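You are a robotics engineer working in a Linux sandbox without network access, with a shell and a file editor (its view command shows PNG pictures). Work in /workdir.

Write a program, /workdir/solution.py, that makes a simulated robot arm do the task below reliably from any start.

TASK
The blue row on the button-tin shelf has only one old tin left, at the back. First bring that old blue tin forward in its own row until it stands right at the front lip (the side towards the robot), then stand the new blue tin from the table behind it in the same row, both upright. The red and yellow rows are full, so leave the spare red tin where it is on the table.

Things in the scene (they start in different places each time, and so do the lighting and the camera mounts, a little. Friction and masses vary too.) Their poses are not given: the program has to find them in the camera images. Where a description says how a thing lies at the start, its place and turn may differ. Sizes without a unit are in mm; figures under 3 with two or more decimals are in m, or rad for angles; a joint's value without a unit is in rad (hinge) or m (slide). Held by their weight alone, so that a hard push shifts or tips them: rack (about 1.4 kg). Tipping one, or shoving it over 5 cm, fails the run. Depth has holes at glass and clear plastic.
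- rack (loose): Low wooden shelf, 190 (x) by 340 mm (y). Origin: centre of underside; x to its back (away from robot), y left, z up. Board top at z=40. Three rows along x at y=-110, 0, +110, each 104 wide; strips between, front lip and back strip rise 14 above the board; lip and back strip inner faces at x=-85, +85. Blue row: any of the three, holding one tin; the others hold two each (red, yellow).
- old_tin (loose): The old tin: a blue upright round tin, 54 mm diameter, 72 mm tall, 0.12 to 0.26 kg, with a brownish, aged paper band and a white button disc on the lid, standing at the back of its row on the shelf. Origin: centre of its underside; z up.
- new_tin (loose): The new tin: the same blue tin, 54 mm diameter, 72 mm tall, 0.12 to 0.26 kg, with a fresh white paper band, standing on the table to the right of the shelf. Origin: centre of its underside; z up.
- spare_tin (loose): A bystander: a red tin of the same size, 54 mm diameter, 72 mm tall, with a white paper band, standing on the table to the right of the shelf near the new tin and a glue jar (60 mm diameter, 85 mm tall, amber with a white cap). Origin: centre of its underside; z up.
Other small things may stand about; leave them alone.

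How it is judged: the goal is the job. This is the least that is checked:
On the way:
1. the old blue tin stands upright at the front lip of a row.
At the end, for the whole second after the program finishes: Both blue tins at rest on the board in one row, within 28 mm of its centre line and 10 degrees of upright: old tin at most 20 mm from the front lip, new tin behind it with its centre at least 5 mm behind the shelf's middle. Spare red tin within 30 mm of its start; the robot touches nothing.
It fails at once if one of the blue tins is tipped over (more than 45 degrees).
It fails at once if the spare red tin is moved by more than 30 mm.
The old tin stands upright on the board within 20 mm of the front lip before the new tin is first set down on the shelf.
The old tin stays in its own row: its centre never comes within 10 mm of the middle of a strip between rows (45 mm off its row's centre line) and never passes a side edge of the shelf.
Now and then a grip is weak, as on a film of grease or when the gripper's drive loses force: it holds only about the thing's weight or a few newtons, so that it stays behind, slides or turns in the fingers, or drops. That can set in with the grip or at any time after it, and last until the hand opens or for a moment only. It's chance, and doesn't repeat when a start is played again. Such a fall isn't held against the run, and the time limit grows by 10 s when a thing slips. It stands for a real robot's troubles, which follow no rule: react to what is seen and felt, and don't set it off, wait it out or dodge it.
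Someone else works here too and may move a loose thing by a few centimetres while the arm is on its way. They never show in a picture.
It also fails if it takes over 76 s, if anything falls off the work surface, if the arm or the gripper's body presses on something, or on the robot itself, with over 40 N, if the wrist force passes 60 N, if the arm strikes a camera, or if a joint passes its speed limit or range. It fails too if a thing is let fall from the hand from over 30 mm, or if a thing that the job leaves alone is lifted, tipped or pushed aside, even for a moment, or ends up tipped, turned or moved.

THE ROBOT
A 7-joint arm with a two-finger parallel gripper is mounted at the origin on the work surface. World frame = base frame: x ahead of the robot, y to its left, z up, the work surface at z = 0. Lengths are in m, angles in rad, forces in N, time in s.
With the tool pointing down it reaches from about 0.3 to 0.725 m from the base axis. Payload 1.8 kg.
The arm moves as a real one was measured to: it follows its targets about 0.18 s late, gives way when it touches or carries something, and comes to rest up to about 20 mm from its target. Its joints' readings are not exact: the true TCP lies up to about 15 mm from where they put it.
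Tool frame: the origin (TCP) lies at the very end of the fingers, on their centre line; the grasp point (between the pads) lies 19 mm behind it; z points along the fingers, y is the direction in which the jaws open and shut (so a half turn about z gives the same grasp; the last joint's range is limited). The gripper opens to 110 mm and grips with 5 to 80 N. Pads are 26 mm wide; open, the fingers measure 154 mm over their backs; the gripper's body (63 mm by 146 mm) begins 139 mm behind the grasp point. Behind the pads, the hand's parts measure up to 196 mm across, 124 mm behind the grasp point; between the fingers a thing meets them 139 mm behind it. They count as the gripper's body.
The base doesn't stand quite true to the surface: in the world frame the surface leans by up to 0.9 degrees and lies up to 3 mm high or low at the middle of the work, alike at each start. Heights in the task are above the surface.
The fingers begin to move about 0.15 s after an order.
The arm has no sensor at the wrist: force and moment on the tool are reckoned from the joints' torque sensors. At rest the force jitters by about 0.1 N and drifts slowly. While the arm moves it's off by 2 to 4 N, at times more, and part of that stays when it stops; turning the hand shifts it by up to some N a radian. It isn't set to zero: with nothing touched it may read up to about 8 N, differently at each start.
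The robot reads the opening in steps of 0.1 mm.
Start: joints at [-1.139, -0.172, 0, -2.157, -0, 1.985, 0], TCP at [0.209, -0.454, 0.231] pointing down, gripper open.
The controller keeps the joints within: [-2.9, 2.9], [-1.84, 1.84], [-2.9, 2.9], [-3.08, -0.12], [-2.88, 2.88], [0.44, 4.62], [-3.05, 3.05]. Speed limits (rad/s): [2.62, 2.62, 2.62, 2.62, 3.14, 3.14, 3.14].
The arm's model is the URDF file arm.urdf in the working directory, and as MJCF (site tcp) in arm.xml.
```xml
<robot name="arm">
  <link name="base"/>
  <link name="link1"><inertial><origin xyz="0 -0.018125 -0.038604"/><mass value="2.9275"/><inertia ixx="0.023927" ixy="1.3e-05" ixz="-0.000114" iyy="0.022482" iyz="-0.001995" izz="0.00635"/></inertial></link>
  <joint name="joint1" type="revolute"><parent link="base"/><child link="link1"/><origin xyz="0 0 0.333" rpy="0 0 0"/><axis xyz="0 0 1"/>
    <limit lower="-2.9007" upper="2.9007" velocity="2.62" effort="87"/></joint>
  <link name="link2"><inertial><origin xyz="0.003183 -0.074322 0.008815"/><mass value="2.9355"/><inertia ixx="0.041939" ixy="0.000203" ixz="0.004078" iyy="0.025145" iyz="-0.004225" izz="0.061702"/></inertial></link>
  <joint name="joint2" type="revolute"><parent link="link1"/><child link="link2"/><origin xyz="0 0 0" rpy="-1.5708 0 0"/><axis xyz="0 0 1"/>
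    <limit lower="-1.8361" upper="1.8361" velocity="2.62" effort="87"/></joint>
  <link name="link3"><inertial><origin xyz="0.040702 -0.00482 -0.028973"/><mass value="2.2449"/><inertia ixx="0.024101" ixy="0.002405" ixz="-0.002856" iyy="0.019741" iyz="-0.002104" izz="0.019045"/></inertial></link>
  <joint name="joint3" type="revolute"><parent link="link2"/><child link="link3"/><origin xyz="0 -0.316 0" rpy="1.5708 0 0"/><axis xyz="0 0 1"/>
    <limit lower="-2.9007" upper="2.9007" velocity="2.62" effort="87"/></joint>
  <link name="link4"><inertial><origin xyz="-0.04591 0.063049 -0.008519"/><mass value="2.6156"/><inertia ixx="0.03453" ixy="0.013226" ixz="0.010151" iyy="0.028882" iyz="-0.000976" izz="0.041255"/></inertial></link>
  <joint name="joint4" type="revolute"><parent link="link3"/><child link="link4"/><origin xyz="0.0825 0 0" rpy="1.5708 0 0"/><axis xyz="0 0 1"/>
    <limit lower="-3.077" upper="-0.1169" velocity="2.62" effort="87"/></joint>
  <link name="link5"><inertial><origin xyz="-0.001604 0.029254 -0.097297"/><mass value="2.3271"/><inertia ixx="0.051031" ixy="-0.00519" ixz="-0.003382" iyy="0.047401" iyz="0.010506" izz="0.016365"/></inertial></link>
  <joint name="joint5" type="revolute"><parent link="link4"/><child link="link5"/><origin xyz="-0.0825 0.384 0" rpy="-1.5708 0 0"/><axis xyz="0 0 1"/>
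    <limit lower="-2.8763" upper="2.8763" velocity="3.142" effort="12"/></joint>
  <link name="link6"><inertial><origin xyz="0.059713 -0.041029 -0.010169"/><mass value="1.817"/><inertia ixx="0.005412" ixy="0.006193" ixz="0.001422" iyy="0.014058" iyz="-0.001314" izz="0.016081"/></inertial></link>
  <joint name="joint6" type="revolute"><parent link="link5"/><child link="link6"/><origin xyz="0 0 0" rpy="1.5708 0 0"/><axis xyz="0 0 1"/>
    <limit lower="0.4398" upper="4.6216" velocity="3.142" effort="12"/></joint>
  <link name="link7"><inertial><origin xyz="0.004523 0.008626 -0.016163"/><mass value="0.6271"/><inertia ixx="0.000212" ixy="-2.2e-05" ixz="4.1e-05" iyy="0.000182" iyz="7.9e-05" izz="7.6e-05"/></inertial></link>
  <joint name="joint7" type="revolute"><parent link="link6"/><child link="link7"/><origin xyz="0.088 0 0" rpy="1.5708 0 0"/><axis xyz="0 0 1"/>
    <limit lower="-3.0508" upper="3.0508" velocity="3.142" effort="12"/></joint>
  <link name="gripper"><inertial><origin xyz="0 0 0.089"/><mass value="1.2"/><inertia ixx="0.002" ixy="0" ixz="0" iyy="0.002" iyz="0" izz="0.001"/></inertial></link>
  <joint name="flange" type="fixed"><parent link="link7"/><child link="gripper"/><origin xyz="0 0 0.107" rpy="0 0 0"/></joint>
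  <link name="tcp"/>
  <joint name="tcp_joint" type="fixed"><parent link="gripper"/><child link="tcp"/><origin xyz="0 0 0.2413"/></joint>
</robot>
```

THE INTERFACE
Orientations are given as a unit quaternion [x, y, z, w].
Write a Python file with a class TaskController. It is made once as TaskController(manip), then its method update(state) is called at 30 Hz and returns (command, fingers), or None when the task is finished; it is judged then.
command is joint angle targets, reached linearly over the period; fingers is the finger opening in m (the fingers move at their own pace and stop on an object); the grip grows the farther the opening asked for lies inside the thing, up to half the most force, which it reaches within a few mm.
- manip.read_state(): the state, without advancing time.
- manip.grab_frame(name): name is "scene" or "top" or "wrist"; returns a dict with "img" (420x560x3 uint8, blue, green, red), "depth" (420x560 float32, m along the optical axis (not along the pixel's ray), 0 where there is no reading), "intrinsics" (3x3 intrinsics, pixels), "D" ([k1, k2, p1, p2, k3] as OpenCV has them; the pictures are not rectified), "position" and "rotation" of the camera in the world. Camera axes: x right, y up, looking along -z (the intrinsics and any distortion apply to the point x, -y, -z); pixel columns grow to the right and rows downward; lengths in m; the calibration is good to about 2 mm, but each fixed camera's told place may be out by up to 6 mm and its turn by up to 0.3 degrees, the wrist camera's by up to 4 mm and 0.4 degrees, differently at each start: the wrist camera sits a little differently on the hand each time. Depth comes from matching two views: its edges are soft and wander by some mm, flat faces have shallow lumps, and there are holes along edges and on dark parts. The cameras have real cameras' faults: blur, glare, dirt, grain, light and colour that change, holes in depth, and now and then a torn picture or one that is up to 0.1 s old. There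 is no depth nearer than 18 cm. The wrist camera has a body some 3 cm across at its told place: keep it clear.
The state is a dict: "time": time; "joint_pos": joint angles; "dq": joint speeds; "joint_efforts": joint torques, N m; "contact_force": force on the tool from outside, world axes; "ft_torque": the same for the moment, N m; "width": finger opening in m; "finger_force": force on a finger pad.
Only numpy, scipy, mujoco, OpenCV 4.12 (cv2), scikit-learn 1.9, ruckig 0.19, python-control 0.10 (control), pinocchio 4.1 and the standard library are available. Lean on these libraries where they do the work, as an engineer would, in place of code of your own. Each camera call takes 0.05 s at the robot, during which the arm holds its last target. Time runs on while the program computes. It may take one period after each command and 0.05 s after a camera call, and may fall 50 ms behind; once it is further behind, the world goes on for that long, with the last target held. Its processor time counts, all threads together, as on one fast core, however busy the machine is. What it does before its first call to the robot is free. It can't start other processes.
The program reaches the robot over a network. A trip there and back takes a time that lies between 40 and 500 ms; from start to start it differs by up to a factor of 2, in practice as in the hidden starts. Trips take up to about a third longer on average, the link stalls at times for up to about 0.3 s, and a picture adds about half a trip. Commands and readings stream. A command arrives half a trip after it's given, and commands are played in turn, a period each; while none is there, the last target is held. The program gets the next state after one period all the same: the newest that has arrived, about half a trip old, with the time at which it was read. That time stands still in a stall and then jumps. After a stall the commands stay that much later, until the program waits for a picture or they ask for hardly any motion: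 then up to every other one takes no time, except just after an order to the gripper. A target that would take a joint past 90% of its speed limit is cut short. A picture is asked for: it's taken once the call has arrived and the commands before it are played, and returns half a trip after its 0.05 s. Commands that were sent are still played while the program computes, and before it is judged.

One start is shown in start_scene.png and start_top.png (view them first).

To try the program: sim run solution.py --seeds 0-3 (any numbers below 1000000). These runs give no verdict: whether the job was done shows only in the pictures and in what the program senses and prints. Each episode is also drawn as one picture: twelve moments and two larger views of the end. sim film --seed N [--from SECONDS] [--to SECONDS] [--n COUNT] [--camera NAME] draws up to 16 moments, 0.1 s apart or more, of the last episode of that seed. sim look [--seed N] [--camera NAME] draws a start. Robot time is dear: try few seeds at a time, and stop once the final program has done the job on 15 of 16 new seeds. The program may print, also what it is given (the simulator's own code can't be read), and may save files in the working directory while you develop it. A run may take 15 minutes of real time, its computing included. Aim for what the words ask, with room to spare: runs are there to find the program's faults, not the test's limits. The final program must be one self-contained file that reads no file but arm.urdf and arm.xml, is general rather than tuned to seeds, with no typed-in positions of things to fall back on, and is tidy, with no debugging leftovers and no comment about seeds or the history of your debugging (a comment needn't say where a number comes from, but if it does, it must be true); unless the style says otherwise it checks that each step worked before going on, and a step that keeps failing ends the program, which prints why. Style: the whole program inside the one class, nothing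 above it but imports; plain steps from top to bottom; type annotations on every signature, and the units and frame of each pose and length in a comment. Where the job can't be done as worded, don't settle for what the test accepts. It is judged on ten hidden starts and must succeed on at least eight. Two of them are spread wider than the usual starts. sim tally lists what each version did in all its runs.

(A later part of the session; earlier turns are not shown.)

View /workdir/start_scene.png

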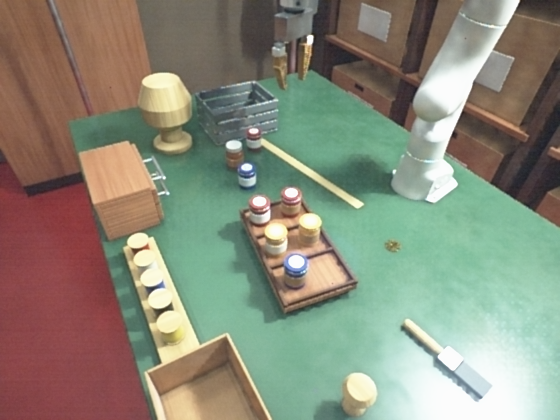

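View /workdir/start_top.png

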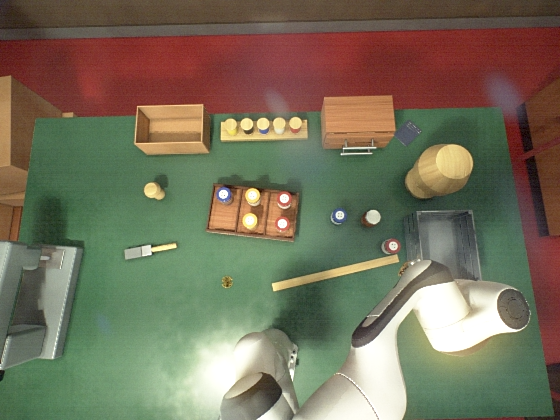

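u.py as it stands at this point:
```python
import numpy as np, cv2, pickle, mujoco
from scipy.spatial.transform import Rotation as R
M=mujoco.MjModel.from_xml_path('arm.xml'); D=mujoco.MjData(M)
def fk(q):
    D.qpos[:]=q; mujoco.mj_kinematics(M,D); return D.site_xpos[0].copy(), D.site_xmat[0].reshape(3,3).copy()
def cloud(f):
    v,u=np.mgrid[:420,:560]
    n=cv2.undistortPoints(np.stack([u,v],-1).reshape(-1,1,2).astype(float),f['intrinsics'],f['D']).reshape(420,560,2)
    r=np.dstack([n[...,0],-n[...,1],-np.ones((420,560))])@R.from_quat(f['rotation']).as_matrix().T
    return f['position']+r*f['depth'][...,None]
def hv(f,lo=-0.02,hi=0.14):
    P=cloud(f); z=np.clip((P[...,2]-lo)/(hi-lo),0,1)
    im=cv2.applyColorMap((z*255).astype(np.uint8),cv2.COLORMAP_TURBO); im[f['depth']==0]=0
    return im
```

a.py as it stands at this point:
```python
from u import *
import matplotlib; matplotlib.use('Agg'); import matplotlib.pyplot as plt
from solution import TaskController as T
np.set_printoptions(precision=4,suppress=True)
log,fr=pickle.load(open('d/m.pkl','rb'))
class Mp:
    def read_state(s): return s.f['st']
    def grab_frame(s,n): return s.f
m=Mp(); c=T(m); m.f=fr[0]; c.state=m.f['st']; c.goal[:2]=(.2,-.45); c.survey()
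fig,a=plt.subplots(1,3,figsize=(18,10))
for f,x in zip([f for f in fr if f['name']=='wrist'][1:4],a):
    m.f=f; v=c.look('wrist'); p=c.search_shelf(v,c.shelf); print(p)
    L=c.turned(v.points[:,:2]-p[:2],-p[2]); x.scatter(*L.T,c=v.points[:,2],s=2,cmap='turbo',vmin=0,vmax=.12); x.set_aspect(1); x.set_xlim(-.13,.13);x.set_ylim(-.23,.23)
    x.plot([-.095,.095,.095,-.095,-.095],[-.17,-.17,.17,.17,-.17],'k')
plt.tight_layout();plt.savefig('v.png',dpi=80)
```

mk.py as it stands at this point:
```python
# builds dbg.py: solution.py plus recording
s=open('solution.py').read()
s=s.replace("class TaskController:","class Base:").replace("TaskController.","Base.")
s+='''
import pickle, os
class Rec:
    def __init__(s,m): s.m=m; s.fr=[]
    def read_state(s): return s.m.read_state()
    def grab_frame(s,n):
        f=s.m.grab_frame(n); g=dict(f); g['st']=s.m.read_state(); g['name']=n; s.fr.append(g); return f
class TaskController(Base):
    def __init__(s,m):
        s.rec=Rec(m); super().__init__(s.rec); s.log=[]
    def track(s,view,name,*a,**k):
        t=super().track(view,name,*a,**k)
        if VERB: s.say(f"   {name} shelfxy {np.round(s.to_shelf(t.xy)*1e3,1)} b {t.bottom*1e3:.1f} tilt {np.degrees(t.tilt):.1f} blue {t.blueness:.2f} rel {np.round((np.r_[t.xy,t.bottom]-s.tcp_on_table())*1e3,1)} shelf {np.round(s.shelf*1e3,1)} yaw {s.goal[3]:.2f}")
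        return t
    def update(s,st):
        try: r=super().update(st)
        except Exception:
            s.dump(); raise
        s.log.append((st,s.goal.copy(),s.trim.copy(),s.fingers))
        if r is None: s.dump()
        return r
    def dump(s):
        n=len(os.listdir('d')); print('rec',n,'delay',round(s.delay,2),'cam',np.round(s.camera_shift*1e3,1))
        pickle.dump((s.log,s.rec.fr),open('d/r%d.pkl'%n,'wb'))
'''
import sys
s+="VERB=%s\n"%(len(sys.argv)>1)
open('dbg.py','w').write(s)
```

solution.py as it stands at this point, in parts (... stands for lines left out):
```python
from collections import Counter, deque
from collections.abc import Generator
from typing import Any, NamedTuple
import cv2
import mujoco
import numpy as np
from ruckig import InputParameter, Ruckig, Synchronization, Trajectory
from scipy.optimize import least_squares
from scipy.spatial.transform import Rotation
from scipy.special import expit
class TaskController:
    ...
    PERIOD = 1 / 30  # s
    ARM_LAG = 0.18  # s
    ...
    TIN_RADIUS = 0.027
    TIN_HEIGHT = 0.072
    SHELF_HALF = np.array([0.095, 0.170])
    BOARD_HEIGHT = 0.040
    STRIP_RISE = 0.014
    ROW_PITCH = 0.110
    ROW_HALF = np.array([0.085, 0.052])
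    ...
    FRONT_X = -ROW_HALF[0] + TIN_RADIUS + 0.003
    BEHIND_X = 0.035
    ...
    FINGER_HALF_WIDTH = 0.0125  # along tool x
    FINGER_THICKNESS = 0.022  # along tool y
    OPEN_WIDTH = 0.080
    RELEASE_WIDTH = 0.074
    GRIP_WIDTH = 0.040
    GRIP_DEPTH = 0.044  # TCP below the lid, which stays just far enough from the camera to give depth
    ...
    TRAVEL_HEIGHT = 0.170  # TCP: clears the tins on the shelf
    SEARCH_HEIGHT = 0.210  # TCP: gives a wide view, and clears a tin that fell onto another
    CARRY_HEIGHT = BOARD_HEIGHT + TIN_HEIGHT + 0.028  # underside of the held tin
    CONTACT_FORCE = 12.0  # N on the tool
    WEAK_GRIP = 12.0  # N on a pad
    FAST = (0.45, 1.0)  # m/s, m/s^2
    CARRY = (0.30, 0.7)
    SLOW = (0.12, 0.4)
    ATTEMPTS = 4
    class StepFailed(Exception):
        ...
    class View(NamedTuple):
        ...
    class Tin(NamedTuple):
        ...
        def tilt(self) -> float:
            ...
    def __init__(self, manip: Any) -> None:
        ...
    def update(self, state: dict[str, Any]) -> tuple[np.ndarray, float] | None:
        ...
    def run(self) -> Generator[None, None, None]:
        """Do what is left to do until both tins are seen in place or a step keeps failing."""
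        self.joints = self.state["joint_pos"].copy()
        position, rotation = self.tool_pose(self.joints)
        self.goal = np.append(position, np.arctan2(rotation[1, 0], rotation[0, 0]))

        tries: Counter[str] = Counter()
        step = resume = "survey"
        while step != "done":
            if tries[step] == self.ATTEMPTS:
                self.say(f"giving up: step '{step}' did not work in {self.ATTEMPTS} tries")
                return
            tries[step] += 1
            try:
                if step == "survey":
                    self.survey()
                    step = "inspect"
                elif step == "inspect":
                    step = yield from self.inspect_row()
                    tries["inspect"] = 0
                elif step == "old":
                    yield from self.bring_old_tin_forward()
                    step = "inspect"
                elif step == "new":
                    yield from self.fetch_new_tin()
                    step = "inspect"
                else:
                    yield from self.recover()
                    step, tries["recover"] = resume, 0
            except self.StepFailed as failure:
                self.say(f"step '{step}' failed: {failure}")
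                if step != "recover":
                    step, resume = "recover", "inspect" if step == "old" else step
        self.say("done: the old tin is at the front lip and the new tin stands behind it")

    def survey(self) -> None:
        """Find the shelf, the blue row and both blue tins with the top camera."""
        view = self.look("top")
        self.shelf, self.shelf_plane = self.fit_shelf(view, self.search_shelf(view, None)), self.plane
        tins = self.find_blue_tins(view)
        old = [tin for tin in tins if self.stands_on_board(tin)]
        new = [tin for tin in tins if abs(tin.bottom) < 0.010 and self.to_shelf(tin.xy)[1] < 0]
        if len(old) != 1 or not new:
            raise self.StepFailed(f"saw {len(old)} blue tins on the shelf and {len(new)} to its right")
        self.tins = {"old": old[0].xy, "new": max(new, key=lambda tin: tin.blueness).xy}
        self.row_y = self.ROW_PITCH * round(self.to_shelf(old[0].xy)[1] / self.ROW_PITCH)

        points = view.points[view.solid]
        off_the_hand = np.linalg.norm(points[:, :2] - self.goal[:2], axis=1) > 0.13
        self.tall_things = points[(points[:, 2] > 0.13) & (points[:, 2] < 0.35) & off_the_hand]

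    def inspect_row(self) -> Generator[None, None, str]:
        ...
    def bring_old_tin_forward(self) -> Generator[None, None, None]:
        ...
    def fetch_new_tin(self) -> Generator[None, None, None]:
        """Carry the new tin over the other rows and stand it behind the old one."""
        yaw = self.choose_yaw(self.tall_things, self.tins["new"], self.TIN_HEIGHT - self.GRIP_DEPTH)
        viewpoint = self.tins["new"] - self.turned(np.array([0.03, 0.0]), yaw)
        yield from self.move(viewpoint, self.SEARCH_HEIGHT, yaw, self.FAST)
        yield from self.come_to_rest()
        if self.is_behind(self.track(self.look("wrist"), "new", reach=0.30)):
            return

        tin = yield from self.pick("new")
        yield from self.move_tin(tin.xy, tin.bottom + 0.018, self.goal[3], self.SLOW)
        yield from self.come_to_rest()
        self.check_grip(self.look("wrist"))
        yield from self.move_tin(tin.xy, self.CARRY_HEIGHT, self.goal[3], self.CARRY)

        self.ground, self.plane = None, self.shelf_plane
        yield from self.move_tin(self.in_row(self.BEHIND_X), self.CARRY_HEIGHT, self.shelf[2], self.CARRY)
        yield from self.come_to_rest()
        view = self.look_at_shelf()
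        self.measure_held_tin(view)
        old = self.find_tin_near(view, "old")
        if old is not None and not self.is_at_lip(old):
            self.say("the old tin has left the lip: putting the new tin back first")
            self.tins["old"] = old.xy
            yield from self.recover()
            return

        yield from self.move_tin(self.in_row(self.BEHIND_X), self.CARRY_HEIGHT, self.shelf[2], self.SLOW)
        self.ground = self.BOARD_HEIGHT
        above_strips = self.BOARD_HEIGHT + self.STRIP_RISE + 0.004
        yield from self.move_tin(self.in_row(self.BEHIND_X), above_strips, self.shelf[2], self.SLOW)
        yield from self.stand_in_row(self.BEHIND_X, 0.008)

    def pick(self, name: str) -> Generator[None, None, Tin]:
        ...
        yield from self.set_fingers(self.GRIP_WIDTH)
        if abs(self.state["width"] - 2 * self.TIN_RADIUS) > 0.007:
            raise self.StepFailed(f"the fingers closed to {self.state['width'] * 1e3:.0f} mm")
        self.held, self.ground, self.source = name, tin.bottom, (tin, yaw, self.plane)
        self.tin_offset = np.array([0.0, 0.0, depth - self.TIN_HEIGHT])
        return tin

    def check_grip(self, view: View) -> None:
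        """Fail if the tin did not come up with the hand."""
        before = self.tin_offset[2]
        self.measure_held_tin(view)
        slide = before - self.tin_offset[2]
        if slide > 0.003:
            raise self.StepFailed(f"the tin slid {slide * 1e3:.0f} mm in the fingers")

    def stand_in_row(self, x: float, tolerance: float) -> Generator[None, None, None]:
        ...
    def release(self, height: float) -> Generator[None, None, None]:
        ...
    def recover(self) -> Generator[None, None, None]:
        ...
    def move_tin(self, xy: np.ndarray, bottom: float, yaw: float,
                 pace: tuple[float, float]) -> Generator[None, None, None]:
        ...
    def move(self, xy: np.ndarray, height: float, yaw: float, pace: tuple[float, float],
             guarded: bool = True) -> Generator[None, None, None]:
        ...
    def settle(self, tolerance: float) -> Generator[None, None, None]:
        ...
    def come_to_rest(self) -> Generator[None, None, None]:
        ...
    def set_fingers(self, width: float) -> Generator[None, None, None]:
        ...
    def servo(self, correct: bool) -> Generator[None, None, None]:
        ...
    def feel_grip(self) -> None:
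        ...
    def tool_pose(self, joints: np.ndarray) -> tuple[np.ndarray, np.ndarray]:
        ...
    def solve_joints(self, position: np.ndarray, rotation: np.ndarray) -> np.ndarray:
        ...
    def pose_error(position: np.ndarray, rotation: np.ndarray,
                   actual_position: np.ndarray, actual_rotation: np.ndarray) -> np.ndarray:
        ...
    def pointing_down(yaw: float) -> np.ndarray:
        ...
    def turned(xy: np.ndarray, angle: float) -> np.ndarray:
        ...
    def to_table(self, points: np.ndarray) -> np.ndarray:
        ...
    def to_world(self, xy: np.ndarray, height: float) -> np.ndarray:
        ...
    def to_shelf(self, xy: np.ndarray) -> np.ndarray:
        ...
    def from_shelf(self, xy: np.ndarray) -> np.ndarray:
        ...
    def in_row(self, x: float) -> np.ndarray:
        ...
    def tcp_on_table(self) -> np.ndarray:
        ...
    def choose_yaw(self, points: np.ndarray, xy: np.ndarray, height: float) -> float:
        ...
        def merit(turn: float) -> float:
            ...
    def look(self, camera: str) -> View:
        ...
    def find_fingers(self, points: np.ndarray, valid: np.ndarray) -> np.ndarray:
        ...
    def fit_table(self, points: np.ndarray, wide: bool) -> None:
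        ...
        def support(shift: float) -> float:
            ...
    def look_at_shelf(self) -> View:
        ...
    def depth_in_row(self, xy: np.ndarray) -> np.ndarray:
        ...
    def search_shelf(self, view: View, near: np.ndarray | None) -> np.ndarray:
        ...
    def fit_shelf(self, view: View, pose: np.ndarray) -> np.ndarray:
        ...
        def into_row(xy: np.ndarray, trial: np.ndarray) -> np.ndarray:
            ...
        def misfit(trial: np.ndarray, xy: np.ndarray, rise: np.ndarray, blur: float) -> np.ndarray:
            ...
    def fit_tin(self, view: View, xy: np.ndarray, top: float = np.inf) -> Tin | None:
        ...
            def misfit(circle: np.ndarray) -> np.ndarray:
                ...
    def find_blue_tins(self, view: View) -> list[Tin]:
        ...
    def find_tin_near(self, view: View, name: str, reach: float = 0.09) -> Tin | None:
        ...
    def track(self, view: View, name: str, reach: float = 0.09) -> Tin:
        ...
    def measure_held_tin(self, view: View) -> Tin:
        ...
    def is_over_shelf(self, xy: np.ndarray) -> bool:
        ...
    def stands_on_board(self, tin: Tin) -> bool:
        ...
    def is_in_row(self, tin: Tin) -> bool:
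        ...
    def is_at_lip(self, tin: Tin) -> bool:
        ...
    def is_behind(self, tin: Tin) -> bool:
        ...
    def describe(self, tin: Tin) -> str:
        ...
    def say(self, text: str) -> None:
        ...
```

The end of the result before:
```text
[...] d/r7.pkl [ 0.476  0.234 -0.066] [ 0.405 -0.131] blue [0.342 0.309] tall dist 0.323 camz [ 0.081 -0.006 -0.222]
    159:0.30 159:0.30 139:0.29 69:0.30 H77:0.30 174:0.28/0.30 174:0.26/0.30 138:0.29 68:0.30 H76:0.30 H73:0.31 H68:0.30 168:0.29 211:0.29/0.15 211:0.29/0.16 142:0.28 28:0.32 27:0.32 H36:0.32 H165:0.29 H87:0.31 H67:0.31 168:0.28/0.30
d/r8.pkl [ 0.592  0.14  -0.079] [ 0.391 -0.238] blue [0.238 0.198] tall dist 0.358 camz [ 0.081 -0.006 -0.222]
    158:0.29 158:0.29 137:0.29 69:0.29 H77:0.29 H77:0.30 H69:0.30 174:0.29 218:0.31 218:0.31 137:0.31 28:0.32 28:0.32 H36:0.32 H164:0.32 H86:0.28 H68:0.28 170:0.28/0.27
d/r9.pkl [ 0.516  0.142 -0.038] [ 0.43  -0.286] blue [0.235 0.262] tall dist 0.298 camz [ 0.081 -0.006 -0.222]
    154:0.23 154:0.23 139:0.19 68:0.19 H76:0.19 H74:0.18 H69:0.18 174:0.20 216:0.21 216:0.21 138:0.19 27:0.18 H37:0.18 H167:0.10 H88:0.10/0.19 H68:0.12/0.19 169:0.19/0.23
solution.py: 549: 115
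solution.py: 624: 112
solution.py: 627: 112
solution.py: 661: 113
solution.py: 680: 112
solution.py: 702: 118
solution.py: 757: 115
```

```bash
cd /workdir; cat > a.py <<'E'
from u import *
ims=[]
for n in (4,5,9):
    log,fr=pickle.load(open('d/r%d.pkl'%n,'rb'))
    f=fr[-4]; ims.append(np.hstack([f['img'],hv(f,-.02,.25)]))
cv2.imwrite('v.png',np.vstack(ims))
E
python a.py; wc solution.py; sed -n '1,135p;480,800p' solution.py
```

View /workdir/v.png

```text
  794  4884 42475 solution.py
from collections import Counter, deque
from collections.abc import Generator
from typing import Any, NamedTuple

import cv2
import mujoco
import numpy as np
from ruckig import InputParameter, Ruckig, Synchronization, Trajectory
from scipy.optimize import least_squares
from scipy.spatial.transform import Rotation
from scipy.special import expit


class TaskController:
    """Bring the old blue tin to the front lip of its row, then stand the new one behind it.

    Lengths are in m, angles in rad, times in s and forces in N. The frames are:
      world  the base frame, as the joint readings have it;
      table  x, y as in the world, the third figure being the height above the fitted table plane;
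      shelf  origin at the shelf's centre, x to its back, y to its left;
      tool   origin at the TCP, z along the fingers, y across the jaws, x towards the wrist camera.
    Each step that takes time is a generator which yields once per control period.
    """

    PERIOD = 1 / 30  # s
    ARM_LAG = 0.18  # s

    # The things (m, shelf frame; heights above the table).
    TIN_RADIUS = 0.027
    TIN_HEIGHT = 0.072
    SHELF_HALF = np.array([0.095, 0.170])
    BOARD_HEIGHT = 0.040
    STRIP_RISE = 0.014
    ROW_PITCH = 0.110
    ROW_HALF = np.array([0.085, 0.052])

    # Where the tins' centres go (m, shelf x).
    FRONT_X = -ROW_HALF[0] + TIN_RADIUS + 0.003
    BEHIND_X = 0.035

    # The hand (m).
    FINGER_HALF_WIDTH = 0.0125  # along tool x
    FINGER_THICKNESS = 0.022  # along tool y
    OPEN_WIDTH = 0.080
    RELEASE_WIDTH = 0.074
    GRIP_WIDTH = 0.040
    GRIP_DEPTH = 0.044  # TCP below the lid, which stays just far enough from the camera to give depth

    # Heights above the table (m).
    TRAVEL_HEIGHT = 0.170  # TCP: clears the tins on the shelf
    SEARCH_HEIGHT = 0.210  # TCP: gives a wide view, and clears a tin that fell onto another
    CARRY_HEIGHT = BOARD_HEIGHT + TIN_HEIGHT + 0.028  # underside of the held tin

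    CONTACT_FORCE = 12.0  # N on the tool
    WEAK_GRIP = 12.0  # N on a pad
    FAST = (0.45, 1.0)  # m/s, m/s^2
    CARRY = (0.30, 0.7)
    SLOW = (0.12, 0.4)
    ATTEMPTS = 4

    class StepFailed(Exception):
        """A step did not work; it may be tried again."""

    class View(NamedTuple):
        """One depth picture."""

        points: np.ndarray  # (n, 3) m, table frame
        blueness: np.ndarray  # (n,) -1 for red to 1 for blue
        solid: np.ndarray  # (n,) False on the smeared edges of the depth picture
        camera: np.ndarray  # (3,) m, table frame
        noise: float  # m, how far a point may lie off its surface

    class Tin(NamedTuple):
        """A tin, as measured at its lid."""

        xy: np.ndarray  # (2,) m, table frame
        bottom: float  # m above the table
        lean: np.ndarray  # (2,) table frame: how far its axis runs in x and y per unit of height
        blueness: float

        @property
        def tilt(self) -> float:
            """Return the angle (rad) from upright."""
            return float(np.arctan(np.linalg.norm(self.lean)))

    def __init__(self, manip: Any) -> None:
        cv2.setNumThreads(1)
        self.manip = manip
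        self.model = mujoco.MjModel.from_xml_path("arm.xml")
        self.data = mujoco.MjData(self.model)
        self.rays: dict[str, np.ndarray] = {}  # per camera and pixel, camera frame, at unit depth
        self.state: dict[str, Any] = {}
        self.steps = self.run()

        self.joints = np.zeros(7)  # rad, the last command
        self.fingers = self.OPEN_WIDTH  # m, the last command
        self.goal = np.zeros(4)  # TCP x, y, z (m) and yaw (rad), world frame
        self.past_goals: deque[np.ndarray] = deque(maxlen=40)
        self.trim = np.zeros(6)  # m and rotation vector, world frame: offsets friction and sag
        self.delay = self.ARM_LAG  # s from a command to its showing in the state
        self.call_times: list[float] = []  # s that each camera call took, a measure of the link
        self.last_time = 0.0  # s, of the state before this one
        self.camera_shift = np.zeros(3)  # m, tool frame: corrects the wrist camera's told place
        self.shift_samples: list[tuple[float, float, float]] = []  # the same, picture by picture

        self.plane = np.zeros(3)  # the table in the world frame: z = plane @ (x, y, 1), m
        self.shelf_plane = self.plane  # the same as seen at the shelf; it varies with the arm's pose
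        self.shelf = np.zeros(3)  # x, y (m) and yaw (rad), table frame
        self.row_y = 0.0  # m, shelf frame: the blue row's centre line
        self.tins: dict[str, np.ndarray] = {}  # "old" and "new": last seen x, y (m), table frame
        self.tall_things = np.zeros((0, 3))  # m, table frame

        self.held: str | None = None  # the name of the tin in the hand
        self.tin_offset = np.zeros(3)  # m, TCP to its underside: along the hand's yaw, left, up
        self.ground: float | None = None  # m, height of the free place below it; None if there is none
        self.source: tuple[Any, ...] = ()  # where it stood: the Tin, the hand's yaw (rad), the plane

    def update(self, state: dict[str, Any]) -> tuple[np.ndarray, float] | None:
        """Return the joint targets (rad) and the finger opening (m), or None at the end."""
        self.state = state
        try:
            next(self.steps)
        except StopIteration:
            return None
        return self.joints, self.fingers

    # ------------------------------------------------------------------ the job

    def run(self) -> Generator[None, None, None]:
        """Do what is left to do until both tins are seen in place or a step keeps failing."""
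        self.joints = self.state["joint_pos"].copy()
        position, rotation = self.tool_pose(self.joints)
        self.goal = np.append(position, np.arctan2(rotation[1, 0], rotation[0, 0]))

        tries: Counter[str] = Counter()
        """Convert x, y (m) from the table frame to the shelf frame."""
        return self.turned(xy - self.shelf[:2], -self.shelf[2])

    def from_shelf(self, xy: np.ndarray) -> np.ndarray:
        """Convert x, y (m) from the shelf frame to the table frame."""
        return self.turned(xy, self.shelf[2]) + self.shelf[:2]

    def in_row(self, x: float) -> np.ndarray:
        """Return x, y (m, table frame) of the blue row's centre line at shelf x (m)."""
        return self.from_shelf(np.array([x, self.row_y]))

    def tcp_on_table(self) -> np.ndarray:
        """Return the TCP's measured position (m) in the table frame."""
        return self.to_table(self.tool_pose(self.state["joint_pos"])[0])

    def choose_yaw(self, points: np.ndarray, xy: np.ndarray, height: float) -> float:
        """Return the yaw (rad) nearest the shelf's at which the open hand clears the points.

        The points, and the TCP's xy and height, are in m in the table frame.
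        """
        around = points - np.append(xy, height)
        distance = np.linalg.norm(around[:, :2], axis=1)
        around = around[(around[:, 2] > -0.008) & (distance > self.TIN_RADIUS + 0.006) & (distance < 0.16)]
        if len(around) < 10:
            return self.shelf[2]
        # Half sizes along tool x and y of the hand's widest section below each point.
        finger_back = self.OPEN_WIDTH / 2 + self.FINGER_THICKNESS * np.clip(around[:, 2] / 0.05, 0.3, 2.0)
        half = np.column_stack([np.full(len(around), self.FINGER_HALF_WIDTH), finger_back])
        half[around[:, 2] > 0.10] = (0.035, 0.100)
        half[around[:, 2] > 0.19] = (0.105, 0.100)

        def merit(turn: float) -> float:
            outside = np.abs(self.turned(around[:, :2], -self.shelf[2] - turn)) - half
            clearance = np.partition(outside.max(axis=1), 4)[4]
            return min(clearance, 0.015) - 0.004 * abs(turn)

        return self.shelf[2] + max(np.radians(np.arange(-90, 91, 10)), key=merit)

    # ------------------------------------------------------------------ seeing

    def look(self, camera: str) -> View:
        """Take a picture, fit the table plane in it, and return its points without the fingers."""
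        asked = self.manip.read_state()["time"]
        frame = self.manip.grab_frame(camera)
        self.state = self.manip.read_state()
        self.call_times.append(self.state["time"] - asked)
        self.delay = self.ARM_LAG + float(np.clip(np.percentile(self.call_times, 25), 0.1, 0.6))
        if camera not in self.rays:
            pixels = np.dstack(np.meshgrid(*map(np.arange, frame["depth"].shape[::-1]))).astype(float)
            flat = cv2.undistortPoints(pixels.reshape(-1, 1, 2), frame["intrinsics"], frame["D"])
            flat = flat.reshape(pixels.shape)
            self.rays[camera] = np.dstack([flat[..., 0], -flat[..., 1], -np.ones(pixels.shape[:2])])

        stride = 2 if camera == "wrist" else 1
        depth = cv2.medianBlur(frame["depth"], 3)[::stride, ::stride]
        rotation = Rotation.from_quat(frame["rotation"]).as_matrix()
        origin = np.array(frame["position"], dtype=float)
        points = origin + (self.rays[camera][::stride, ::stride] * depth[..., None]) @ rotation.T
        valid = depth > 0
        if camera == "wrist":
            tcp, tool = self.tool_pose(self.state["joint_pos"])
            valid &= ~self.find_fingers((points - tcp) @ tool, valid)
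            points, origin = points + tool @ self.camera_shift, origin + tool @ self.camera_shift
        step = cv2.morphologyEx(depth, cv2.MORPH_GRADIENT, np.ones((3, 3), np.uint8))
        blue, green, red = frame["img"][::stride, ::stride][valid].T.astype(float)
        blueness = (blue - (red + green) / 2) / (blue + (red + green) / 2 + 10.0)

        self.fit_table(points[valid], camera == "top")
        noise = 0.003 if camera == "wrist" else 0.007
        return self.View(self.to_table(points[valid]), blueness, step[valid] < 0.015, self.to_table(origin), noise)

    def find_fingers(self, points: np.ndarray, valid: np.ndarray) -> np.ndarray:
        """Return the wrist pixels on the fingers, and correct the camera's place from them.

        The points (m, one per pixel) are in the tool frame.
        """
        x, y, z = np.moveaxis(points, -1, 0)
        half_gap = self.state["width"] / 2
        gripping = half_gap < self.TIN_RADIUS + 0.004
        fingers = valid & (z < 0.003) & (np.abs(x) < 0.022) & (np.abs(y) < half_gap + 0.04)
        fingers &= np.abs(y + self.camera_shift[1]) > half_gap + (0.001 if gripping else -0.006)
        if not gripping:
            shaft = fingers & (z < -0.012) & (z > -0.045)
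            inner = shaft & (np.abs(x) < 0.005) & (np.abs(y) < half_gap + 0.007)
            left, right = y[inner & (y < 0)], y[inner & (y > 0)]
            if min(len(left), len(right)) > 20:
                front, middle = np.percentile(x[shaft], 92), (np.median(left) + np.median(right)) / 2
                self.shift_samples.append((self.FINGER_HALF_WIDTH - front, -middle, 0.0))
                self.camera_shift = np.median(self.shift_samples, axis=0)
        return cv2.dilate(fingers.astype(np.uint8), np.ones((5, 5), np.uint8)) > 0

    def fit_table(self, points: np.ndarray, wide: bool) -> None:
        """Refit the table plane to the world points (m) on the table and on the shelf's board."""
        points = points[::7]
        if wide:
            points = points[(np.hypot(points[:, 0], points[:, 1]) < 0.75) & (points[:, 0] > 0.15)]
        basis = np.column_stack([points[:, :2], np.ones(len(points))])
        plane = self.plane.copy()
        height = points[:, 2] - basis @ plane

        def support(shift: float) -> float:
            on_board = np.sum(np.abs(height - shift - self.BOARD_HEIGHT) < 0.005)
            return np.sum(np.abs(height - shift) < 0.005) + 0.8 * on_board

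        plane[2] += max(np.arange(-0.024, 0.025, 0.003), key=support)
        for band in (0.010, 0.007, 0.005, 0.003, 0.003):
            height = points[:, 2] - basis @ plane
            height -= self.BOARD_HEIGHT * (height > self.BOARD_HEIGHT / 2)
            near = np.abs(height) < band
            if near.sum() < 300:
                raise self.StepFailed("the table is not to be seen")
            plane += np.linalg.lstsq(basis[near], height[near], rcond=None)[0]
        self.plane = plane

    def look_at_shelf(self) -> View:
        """Take a wrist picture and refit the shelf's pose in it; the tins on it go with it."""
        for _ in range(self.ATTEMPTS):
            try:
                view = self.look("wrist")
                pose = self.fit_shelf(view, self.search_shelf(view, self.shelf))
            except self.StepFailed as failure:
                reason = str(failure)
                continue
            riders = {name: self.to_shelf(xy) for name, xy in self.tins.items() if self.is_over_shelf(xy)}
            self.shelf, self.shelf_plane = pose, self.plane
            self.tins |= {name: self.from_shelf(xy) for name, xy in riders.items()}
            return view
        raise self.StepFailed(reason)

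    def depth_in_row(self, xy: np.ndarray) -> np.ndarray:
        """Return how far (m) points of the shelf frame lie inside a row; negative on the strips."""
        x, y = np.abs(xy[..., 0]), np.abs(xy[..., 1])
        from_centre_line = np.minimum(y, np.abs(y - self.ROW_PITCH))
        return np.minimum(self.ROW_HALF[0] - x, self.ROW_HALF[1] - from_centre_line)

    def search_shelf(self, view: View, near: np.ndarray | None) -> np.ndarray:
        """Match the shelf near a pose, or anywhere; poses are x, y (m) and yaw (rad), table frame."""
        if near is None:
            centre, reach, yaws = np.array([0.5, 0.0]), 0.35, np.radians(np.arange(-48, 49, 4))
        else:
            centre, reach, yaws = near[:2], 0.08, near[2] + np.radians(np.arange(-15, 16, 3))
        cell, steps = 0.005, round(reach / 0.005)

        # What a table point, a board point and a strip point score in each cell of the shelf.
        cells = np.stack(np.meshgrid(np.arange(-23.5, 24), np.arange(-38.5, 39), indexing="ij"), axis=-1) * cell
        inside = np.all(np.abs(cells) < self.SHELF_HALF, axis=-1)
        strip = inside & (self.depth_in_row(cells) < 0.001)
        template = np.dstack([-1.0 * inside, 2.0 * inside - 1.0, 3.0 * strip + inside - 1.0]).astype(np.float32)
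        size = np.array(inside.shape) + 2 * steps

        edges = self.BOARD_HEIGHT + self.STRIP_RISE * np.array([-0.5, 0.5, 1.5])
        kind = np.digitize(view.points[:, 2], edges)
        used = (kind == 1) | (kind == 2) | (np.abs(view.points[:, 2]) < 0.012)
        used &= np.linalg.norm(view.points[:, :2] - centre, axis=1) < reach + 0.22
        xy, kind = view.points[used, :2] - centre, kind[used]

        best_score, best = -np.inf, np.zeros(3)
        for yaw in yaws:
            i, j = np.floor(self.turned(xy, -yaw) / cell + size / 2).astype(int).T
            seen = (i >= 0) & (i < size[0]) & (j >= 0) & (j < size[1])
            grid = np.zeros((*size, 3), np.float32)
            grid[i[seen], j[seen], kind[seen]] = 1.0
            _, score, _, (column, row) = cv2.minMaxLoc(cv2.matchTemplate(grid, template, cv2.TM_CCORR))
            if score > best_score:
                shift = (np.array([row, column]) - steps) * cell
                best_score, best = score, np.append(centre + self.turned(shift, yaw), yaw)
        return best

    def fit_shelf(self, view: View, pose: np.ndarray) -> np.ndarray:
        """Refine the shelf's pose (x, y in m and yaw in rad, table frame) on its rows and strips."""
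        rise = (view.points[:, 2] - self.BOARD_HEIGHT) / self.STRIP_RISE
        level = (rise > -0.4) & (rise < 1.4)
        level_xy, level_rise = view.points[level, :2], rise[level]

        def into_row(xy: np.ndarray, trial: np.ndarray) -> np.ndarray:
            return self.depth_in_row(self.turned(xy - trial[:2], -trial[2]))

        def misfit(trial: np.ndarray, xy: np.ndarray, rise: np.ndarray, blur: float) -> np.ndarray:
            return expit(-into_row(xy, trial) / blur) - rise

        for blur in (0.0025, 0.0012):
            inside = np.all(np.abs(self.turned(level_xy - pose[:2], -pose[2])) < self.SHELF_HALF - 0.002, axis=1)
            used = np.flatnonzero(inside & (into_row(level_xy, pose) < 0.014))
            used = used[:: len(used) // 2500 + 1]
            if len(used) < 300:
                raise self.StepFailed("the shelf is not to be seen")
            fit = least_squares(misfit, pose, args=(level_xy[used], level_rise[used], blur),
                                x_scale=(0.001, 0.001, 0.01), xtol=1e-4, max_nfev=15)
            pose = fit.x
        on_strip = level_rise[used] > 0.7
        share = np.mean(np.abs(fit.fun[on_strip]) < 0.6) if on_strip.sum() > 50 else 0.0
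        if share < 0.7:
            raise self.StepFailed(f"only {share:.0%} of the strips' points fit the shelf")
        return pose

    def fit_tin(self, view: View, xy: np.ndarray, top: float = np.inf) -> Tin | None:
        """Fit a tin's lid near xy and below height `top` (m, table frame); None if there is none."""
        close = np.all(np.abs(view.points[:, :2] - xy) < 0.16, axis=1)
        points, blueness, solid = view.points[close], view.blueness[close], view.solid[close]
        for _ in range(2):
            middle = points[solid & (np.linalg.norm(points[:, :2] - xy, axis=1) < 0.020) & (points[:, 2] < top)]
            if len(middle) < 20:
                return None
            middle = middle[np.abs(middle[:, 2] - np.percentile(middle[:, 2], 70)) < 0.008]
            if len(middle) < 20:
                return None
            basis = np.column_stack([middle[:, :2] - xy, np.ones(len(middle))])
            lid = np.linalg.lstsq(basis, middle[:, 2], rcond=None)[0]

            # A ray that ends in the lid's plane crosses the lid, one that ends below passes beside it.
            above = points[:, 2] - (points[:, :2] - xy) @ lid[:2] - lid[2]
            camera_above = view.camera[2] - (view.camera[:2] - xy) @ lid[:2] - lid[2]
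            share = camera_above / np.maximum(camera_above - above, 0.01)
            crossing = view.camera[:2] + (points[:, :2] - view.camera[:2]) * share[:, None]
            used = (above < view.noise) & (np.linalg.norm(crossing - xy, axis=1) < 0.043)
            crossing, on_lid = crossing[used], above[used] > -view.noise
            if on_lid.sum() < 20 or on_lid.mean() > 0.9:
                return None

            def misfit(circle: np.ndarray) -> np.ndarray:
                return expit((circle[2] - np.linalg.norm(crossing - circle[:2], axis=1)) / 0.001) - on_lid

            fit = least_squares(misfit, [*crossing[on_lid].mean(axis=0), self.TIN_RADIUS], x_scale=0.001, max_nfev=15)
            height, xy = lid[2] + (fit.x[:2] - xy) @ lid[:2], fit.x[:2]

        radius = np.linalg.norm(crossing - xy, axis=1)
        ring = blueness[used][on_lid & (radius > 0.018) & (radius < 0.026)]
        wrong = np.mean(np.abs(fit.fun) > 0.5)
        if abs(fit.x[2] - self.TIN_RADIUS) > 0.0045 or wrong > 0.10 or len(ring) < 10 or height < 0.06:
            return None
        return self.Tin(xy, height - self.TIN_HEIGHT, -lid[:2], float(np.percentile(ring, 70)))

    def find_blue_tins(self, view: View) -> list[Tin]:
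        """Return the blue tins that stand in the view."""
        points = view.points[(view.blueness > 0.06) & (view.points[:, 2] > 0.06) & (view.points[:, 2] < 0.20)]
        points = points[np.hypot(points[:, 0], points[:, 1]) < 0.85]
        cell = 0.005
        index = np.floor(points[:, :2] / cell).astype(int) + 180
        grid = np.zeros((360, 360), np.uint8)
        grid[index[:, 0], index[:, 1]] = 1
        count, labels = cv2.connectedComponents(cv2.dilate(grid, np.ones((2, 2), np.uint8)))
        labels = labels[index[:, 0], index[:, 1]]
        tins: list[TaskController.Tin] = []
        for label in range(1, count):
            patch = points[labels == label]
            if len(patch) >= 15:
                tin = self.fit_tin(view, patch[:, :2].mean(axis=0), patch[:, 2].max() + 0.005)
                if tin and tin.blueness > 0.05 and all(np.linalg.norm(tin.xy - t.xy) > 0.03 for t in tins):
                    tins.append(tin)
        return tins

    def find_tin_near(self, view: View, name: str, reach: float = 0.09) -> Tin | None:
        """Return the named tin if it is seen within `reach` (m) of where it was last."""
        last, other = self.tins[name], self.tins["new" if name == "old" else "old"]
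        # Glare can bleach a lid, so a tin found in its last place need only not be red or yellow.
        tin = self.fit_tin(view, last)
        if tin and np.linalg.norm(tin.xy - last) < 0.015 and tin.blueness > -0.03:
            return tin
        tins = [tin for tin in self.find_blue_tins(view)
                if np.linalg.norm(tin.xy - last) < reach and np.linalg.norm(tin.xy - other) > self.TIN_RADIUS]
        return min(tins, key=lambda tin: np.linalg.norm(tin.xy - last), default=None)

    def track(self, view: View, name: str, reach: float = 0.09) -> Tin:
        """Find the named tin within `reach` (m) of where it was last, and note its place."""
        tin = self.find_tin_near(view, name, reach) or self.find_tin_near(self.look("wrist"), name, reach)
        if tin is None:
            raise self.StepFailed(f"the {name} tin is not to be seen standing near where it was")
        self.tins[name] = tin.xy
        return tin

    def measure_held_tin(self, view: View) -> Tin:
        """Find the tin between the fingers, note how it sits there, and return it."""
        tcp = self.tcp_on_table()
        self.tins[self.held] = tcp[:2]
        tin = self.track(view, self.held, reach=0.04)
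        if tin.tilt > 0.07:  # it has turned in the fingers: go by its lowest edge
            sink = self.TIN_RADIUS * np.sin(tin.tilt) - self.TIN_HEIGHT * (1 - np.cos(tin.tilt))
            tin = tin._replace(xy=tin.xy - tin.lean * self.TIN_HEIGHT * np.cos(tin.tilt), bottom=tin.bottom - sink)
        self.tin_offset = np.append(self.turned(tin.xy - tcp[:2], -self.goal[3]), tin.bottom - tcp[2])
        return tin

    # ------------------------------------------------------------------ judging and telling

    def is_over_shelf(self, xy: np.ndarray) -> bool:
        """Tell whether x, y (m, table frame) lies within the shelf's outline."""
        return bool(np.all(np.abs(self.to_shelf(xy)) < self.SHELF_HALF))

    def stands_on_board(self, tin: Tin) -> bool:
        """Tell whether the tin stands on the shelf's board."""
        return self.is_over_shelf(tin.xy) and abs(tin.bottom - self.BOARD_HEIGHT) < 0.010

    def is_in_row(self, tin: Tin) -> bool:
        """Tell whether the tin stands upright in the blue row."""
        aside = abs(self.to_shelf(tin.xy)[1] - self.row_y)
        return self.stands_on_board(tin) and tin.tilt < 0.10 and aside < 0.018

    def is_at_lip(self, tin: Tin) -> bool:
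        """Tell whether the tin stands upright at the blue row's front lip."""
        return self.is_in_row(tin) and self.to_shelf(tin.xy)[0] < self.FRONT_X + 0.007

    def is_behind(self, tin: Tin) -> bool:
        """Tell whether the tin stands upright in the back half of the blue row."""
        return self.is_in_row(tin) and self.to_shelf(tin.xy)[0] > 0.015

    def describe(self, tin: Tin) -> str:
        """Say where a tin is in the blue row."""
        x, y = self.to_shelf(tin.xy)
        return (f"{(x + self.ROW_HALF[0] - self.TIN_RADIUS) * 1e3:.1f} mm from the lip, "
                f"{(y - self.row_y) * 1e3:.1f} mm off the centre line, "
                f"{(tin.bottom - self.BOARD_HEIGHT) * 1e3:.1f} mm above the board, "
                f"tilted {np.degrees(tin.tilt):.1f} degrees")

    def say(self, text: str) -> None:
        """Print a line with the robot's time."""
        print(f"{self.state['time']:5.1f} s  {text}")
```

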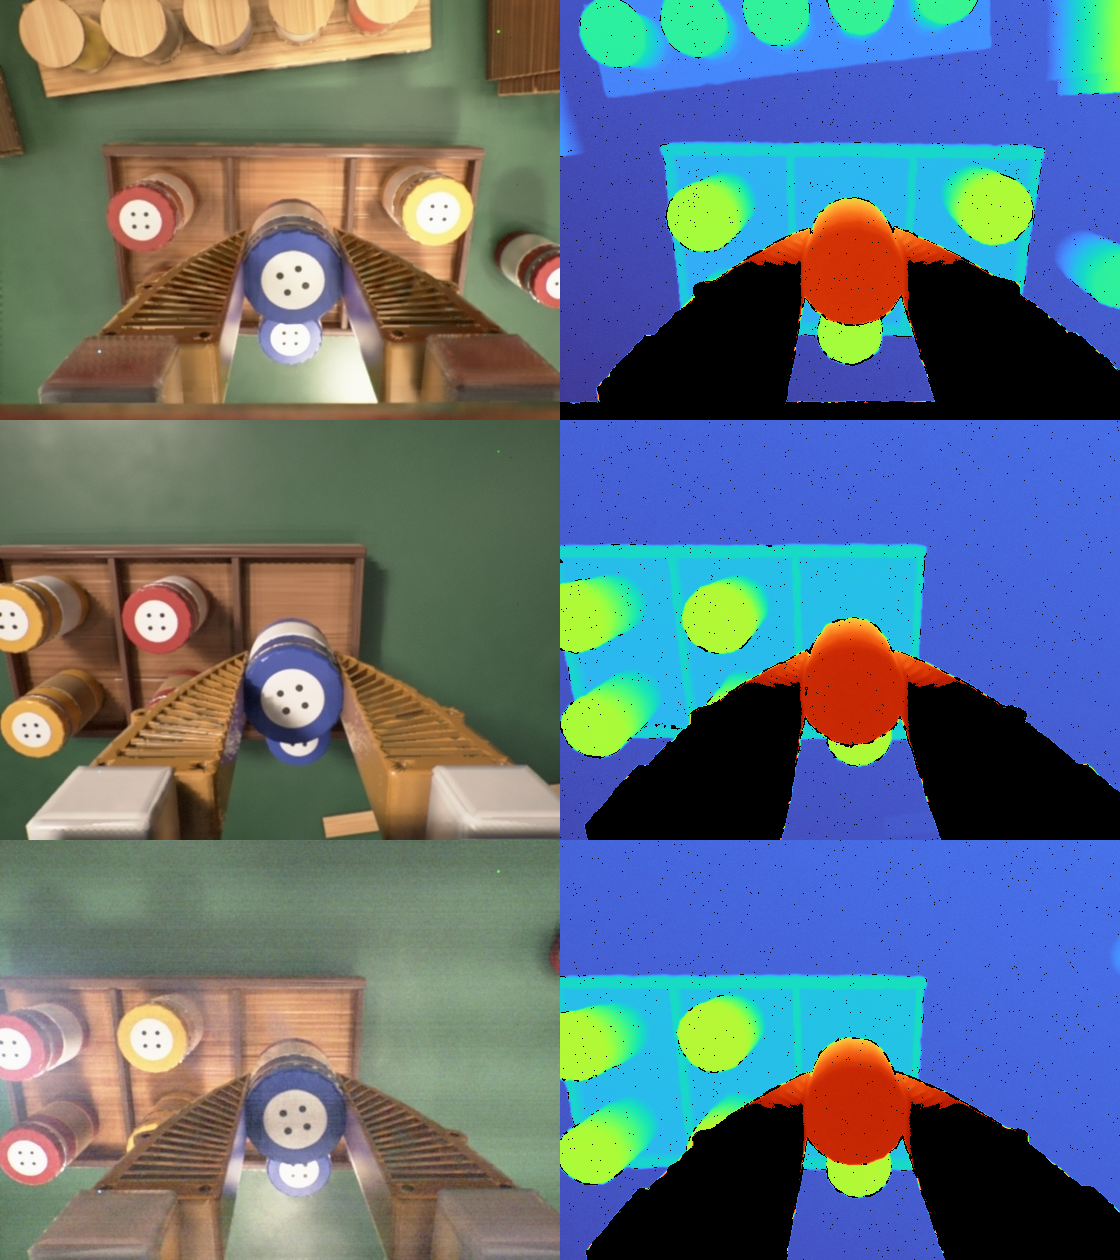

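```bash
cd /workdir; python - <<'E'
s=open('solution.py').read()
def rep(a,b):
    global s
    assert s.count(a)==1,(s.count(a),a)
    s=s.replace(a,b)
a=s.index("        yield from self.move_tin(self.in_row(self.BEHIND_X), self.CARRY_HEIGHT, self.shelf[2], self.CARRY)"); b=s.index("        yield from self.move_tin(self.in_row(self.BEHIND_X), self.CARRY_HEIGHT, self.shelf[2], self.SLOW)")
s=s[:a]+'''        for _ in range(2):
            yield from self.move_tin(self.in_row(self.BEHIND_X), self.CARRY_HEIGHT, self.shelf[2], self.CARRY)
            yield from self.come_to_rest()
            view = self.look_at_shelf()
            self.measure_held_tin(view)
            if self.sees_lid_at_lip(view):
                break
        else:
            self.say("the old tin is no longer seen at the lip: putting the new tin back first")
            yield from self.recover()
            return

'''+s[b:]
rep('''    def is_behind(''','''    def sees_lid_at_lip(self, view: View) -> bool:
        """Tell whether a lid's front rim, which a held tin does not hide, is at the blue row's lip."""
        at_lid_height = np.abs(view.points[:, 2] - self.BOARD_HEIGHT - self.TIN_HEIGHT) < 0.004
        x, y = self.to_shelf(view.points[at_lid_height & view.solid, :2]).T
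        return bool(np.sum((np.abs(x + self.ROW_HALF[0]) < 0.020) & (np.abs(y - self.row_y) < 0.035)) >= 8)

    def is_behind(''')
rep("    BEHIND_X = 0.035","    BEHIND_X = 0.040")
rep("self.survey()",'self.survey("top" if tries[step] % 2 else "scene")')
rep('''    def survey(self) -> None:
        """Find the shelf, the blue row and both blue tins with the top camera."""
        view = self.look("top")''','''    def survey(self, camera: str) -> None:
        """Find the shelf, the blue row and both blue tins with one of the fixed cameras."""
        view = self.look(camera)''')
rep('''        self.fit_table(points[valid], camera == "top")
        noise = 0.003 if camera == "wrist" else 0.007
        return self.View(self.to_table(points[valid]), blueness, step[valid] < 0.015, self.to_table(origin), noise)
''','''        self.fit_table(points[valid], wide=camera != "wrist")
        noise, largest_step = (0.003, 0.015) if camera == "wrist" else (0.007, 0.025)
        solid = step[valid] < largest_step
        return self.View(self.to_table(points[valid]), blueness, solid, self.to_table(origin), noise)
''')
rep('''        """Refit the table plane to the world points (m) on the table and on the shelf's board."""
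''','''        """Refit the table plane to the world points (m) on the table and on the shelf's board.

        Of a wide view, only the part within the arm's reach is used.
        """
''')
rep('''        cells = np.stack(np.meshgrid(np.arange(-23.5, 24), np.arange(-38.5, 39), indexing="ij"), axis=-1) * cell
''','''        cells = np.dstack(np.meshgrid(np.arange(-23.5, 24), np.arange(-38.5, 39), indexing="ij")) * cell
''')
rep('''        template = np.dstack([-1.0 * inside, 2.0 * inside - 1.0, 3.0 * strip + inside - 1.0]).astype(np.float32)
''','''        template = np.dstack([-1 * inside, 2 * inside - 1, 3 * strip + inside - 1]).astype(np.float32)
''')
rep('''        def into_row(xy: np.ndarray, trial: np.ndarray) -> np.ndarray:
            return self.depth_in_row(self.turned(xy - trial[:2], -trial[2]))

''','')
rep("expit(-into_row(xy, trial) / blur) - rise","expit(-self.depth_in_row(self.turned(xy - trial[:2], -trial[2])) / blur) - rise")
rep('''        for blur in (0.0025, 0.0012):
            inside = np.all(np.abs(self.turned(level_xy - pose[:2], -pose[2])) < self.SHELF_HALF - 0.002, axis=1)
            used = np.flatnonzero(inside & (into_row(level_xy, pose) < 0.014))
''','''        for blur in (0.0025, 0.0012):  # m, the softness of the strips' edges
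            local = self.turned(level_xy - pose[:2], -pose[2])
            inside = np.all(np.abs(local) < self.SHELF_HALF - 0.002, axis=1)
            used = np.flatnonzero(inside & (self.depth_in_row(local) < 0.014))
''')
rep('''            fit = least_squares(misfit, [*crossing[on_lid].mean(axis=0), self.TIN_RADIUS], x_scale=0.001, max_nfev=15)
''','''            guess = [*crossing[on_lid].mean(axis=0), self.TIN_RADIUS]  # centre x, y and radius, m
            fit = least_squares(misfit, guess, x_scale=0.001, max_nfev=15)
''')
rep('''            middle = points[solid & (np.linalg.norm(points[:, :2] - xy, axis=1) < 0.020) & (points[:, 2] < top)]
''','''            central = np.linalg.norm(points[:, :2] - xy, axis=1) < 0.020
            middle = points[solid & central & (points[:, 2] < top)]
''')
rep('''            tin = tin._replace(xy=tin.xy - tin.lean * self.TIN_HEIGHT * np.cos(tin.tilt), bottom=tin.bottom - sink)
''','''            base = tin.xy - tin.lean * self.TIN_HEIGHT * np.cos(tin.tilt)
            tin = tin._replace(xy=base, bottom=tin.bottom - sink)
''')
rep("        cell, steps = 0.005, round(reach / 0.005)\n","        cell = 0.005  # m\n        steps = round(reach / cell)\n")
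rep("        cell = 0.005\n        index","        cell = 0.005  # m; the grid is centred on the arm's base\n        index")
rep("    FAST = (0.45, 1.0)  # m/s, m/s^2\n","\n    # Paces of the TCP (m/s, m/s^2).\n    FAST = (0.45, 1.0)\n")
rep("    SLOW = (0.12, 0.4)\n","    SLOW = (0.12, 0.4)\n\n")
rep('''    def check_grip(''','''    def check_grip(''')
open('solution.py','w').write(s)
E
cat > off.py <<'E'
from u import *
import glob
from solution import TaskController as T
np.set_printoptions(precision=3,suppress=True,linewidth=200)
class Mp:
    def read_state(s): return s.f['st']
    def grab_frame(s,n): return s.f
o=pickle.load(open('d/p0.pkl','rb'))
for cam in ('top','scene'):
    m=Mp(); c=T(m); m.f=dict(o[cam],st=o['st']); c.state=o['st']; c.goal[:2]=(.2,-.45); c.survey(cam); print(c.shelf,c.tins,len(c.tall_things))
for fn in sorted(glob.glob('d/r*.pkl')):
    log,fr=pickle.load(open(fn,'rb'))
    m=Mp(); c=T(m); m.f=fr[0]; c.state=m.f['st']; c.goal[:2]=(.2,-.45); c.survey('top')
    m.f=fr[-4]; v=c.look_at_shelf()
    a=np.abs(v.points[:,2]-.112)<.004; x,y=c.to_shelf(v.points[a&v.solid,:2]).T
    print(fn,c.sees_lid_at_lip(v),np.sum((abs(x+.085)<.02)&(abs(y-c.row_y)<.035)),c.to_shelf(c.tcp_on_table()[:2]))
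E
python off.py; python mk.py
```

```text
[ 0.49   0.15  -0.146] {'old': array([0.54 , 0.147]), 'new': array([ 0.387, -0.322])} 6128
[ 0.478  0.147 -0.146] {'old': array([0.534, 0.15 ]), 'new': array([ 0.381, -0.321])} 17853
d/r2.pkl True 169 [0.045 0.112]
d/r3.pkl True 165 [0.039 0.008]
d/r4.pkl True 140 [0.042 0.001]
d/r5.pkl True 139 [ 0.026 -0.102]
d/r6.pkl True 66 [0.03  0.117]
d/r7.pkl True 137 [ 0.038 -0.105]
d/r8.pkl True 134 [0.045 0.002]
d/r9.pkl True 143 [ 0.034 -0.102]
```

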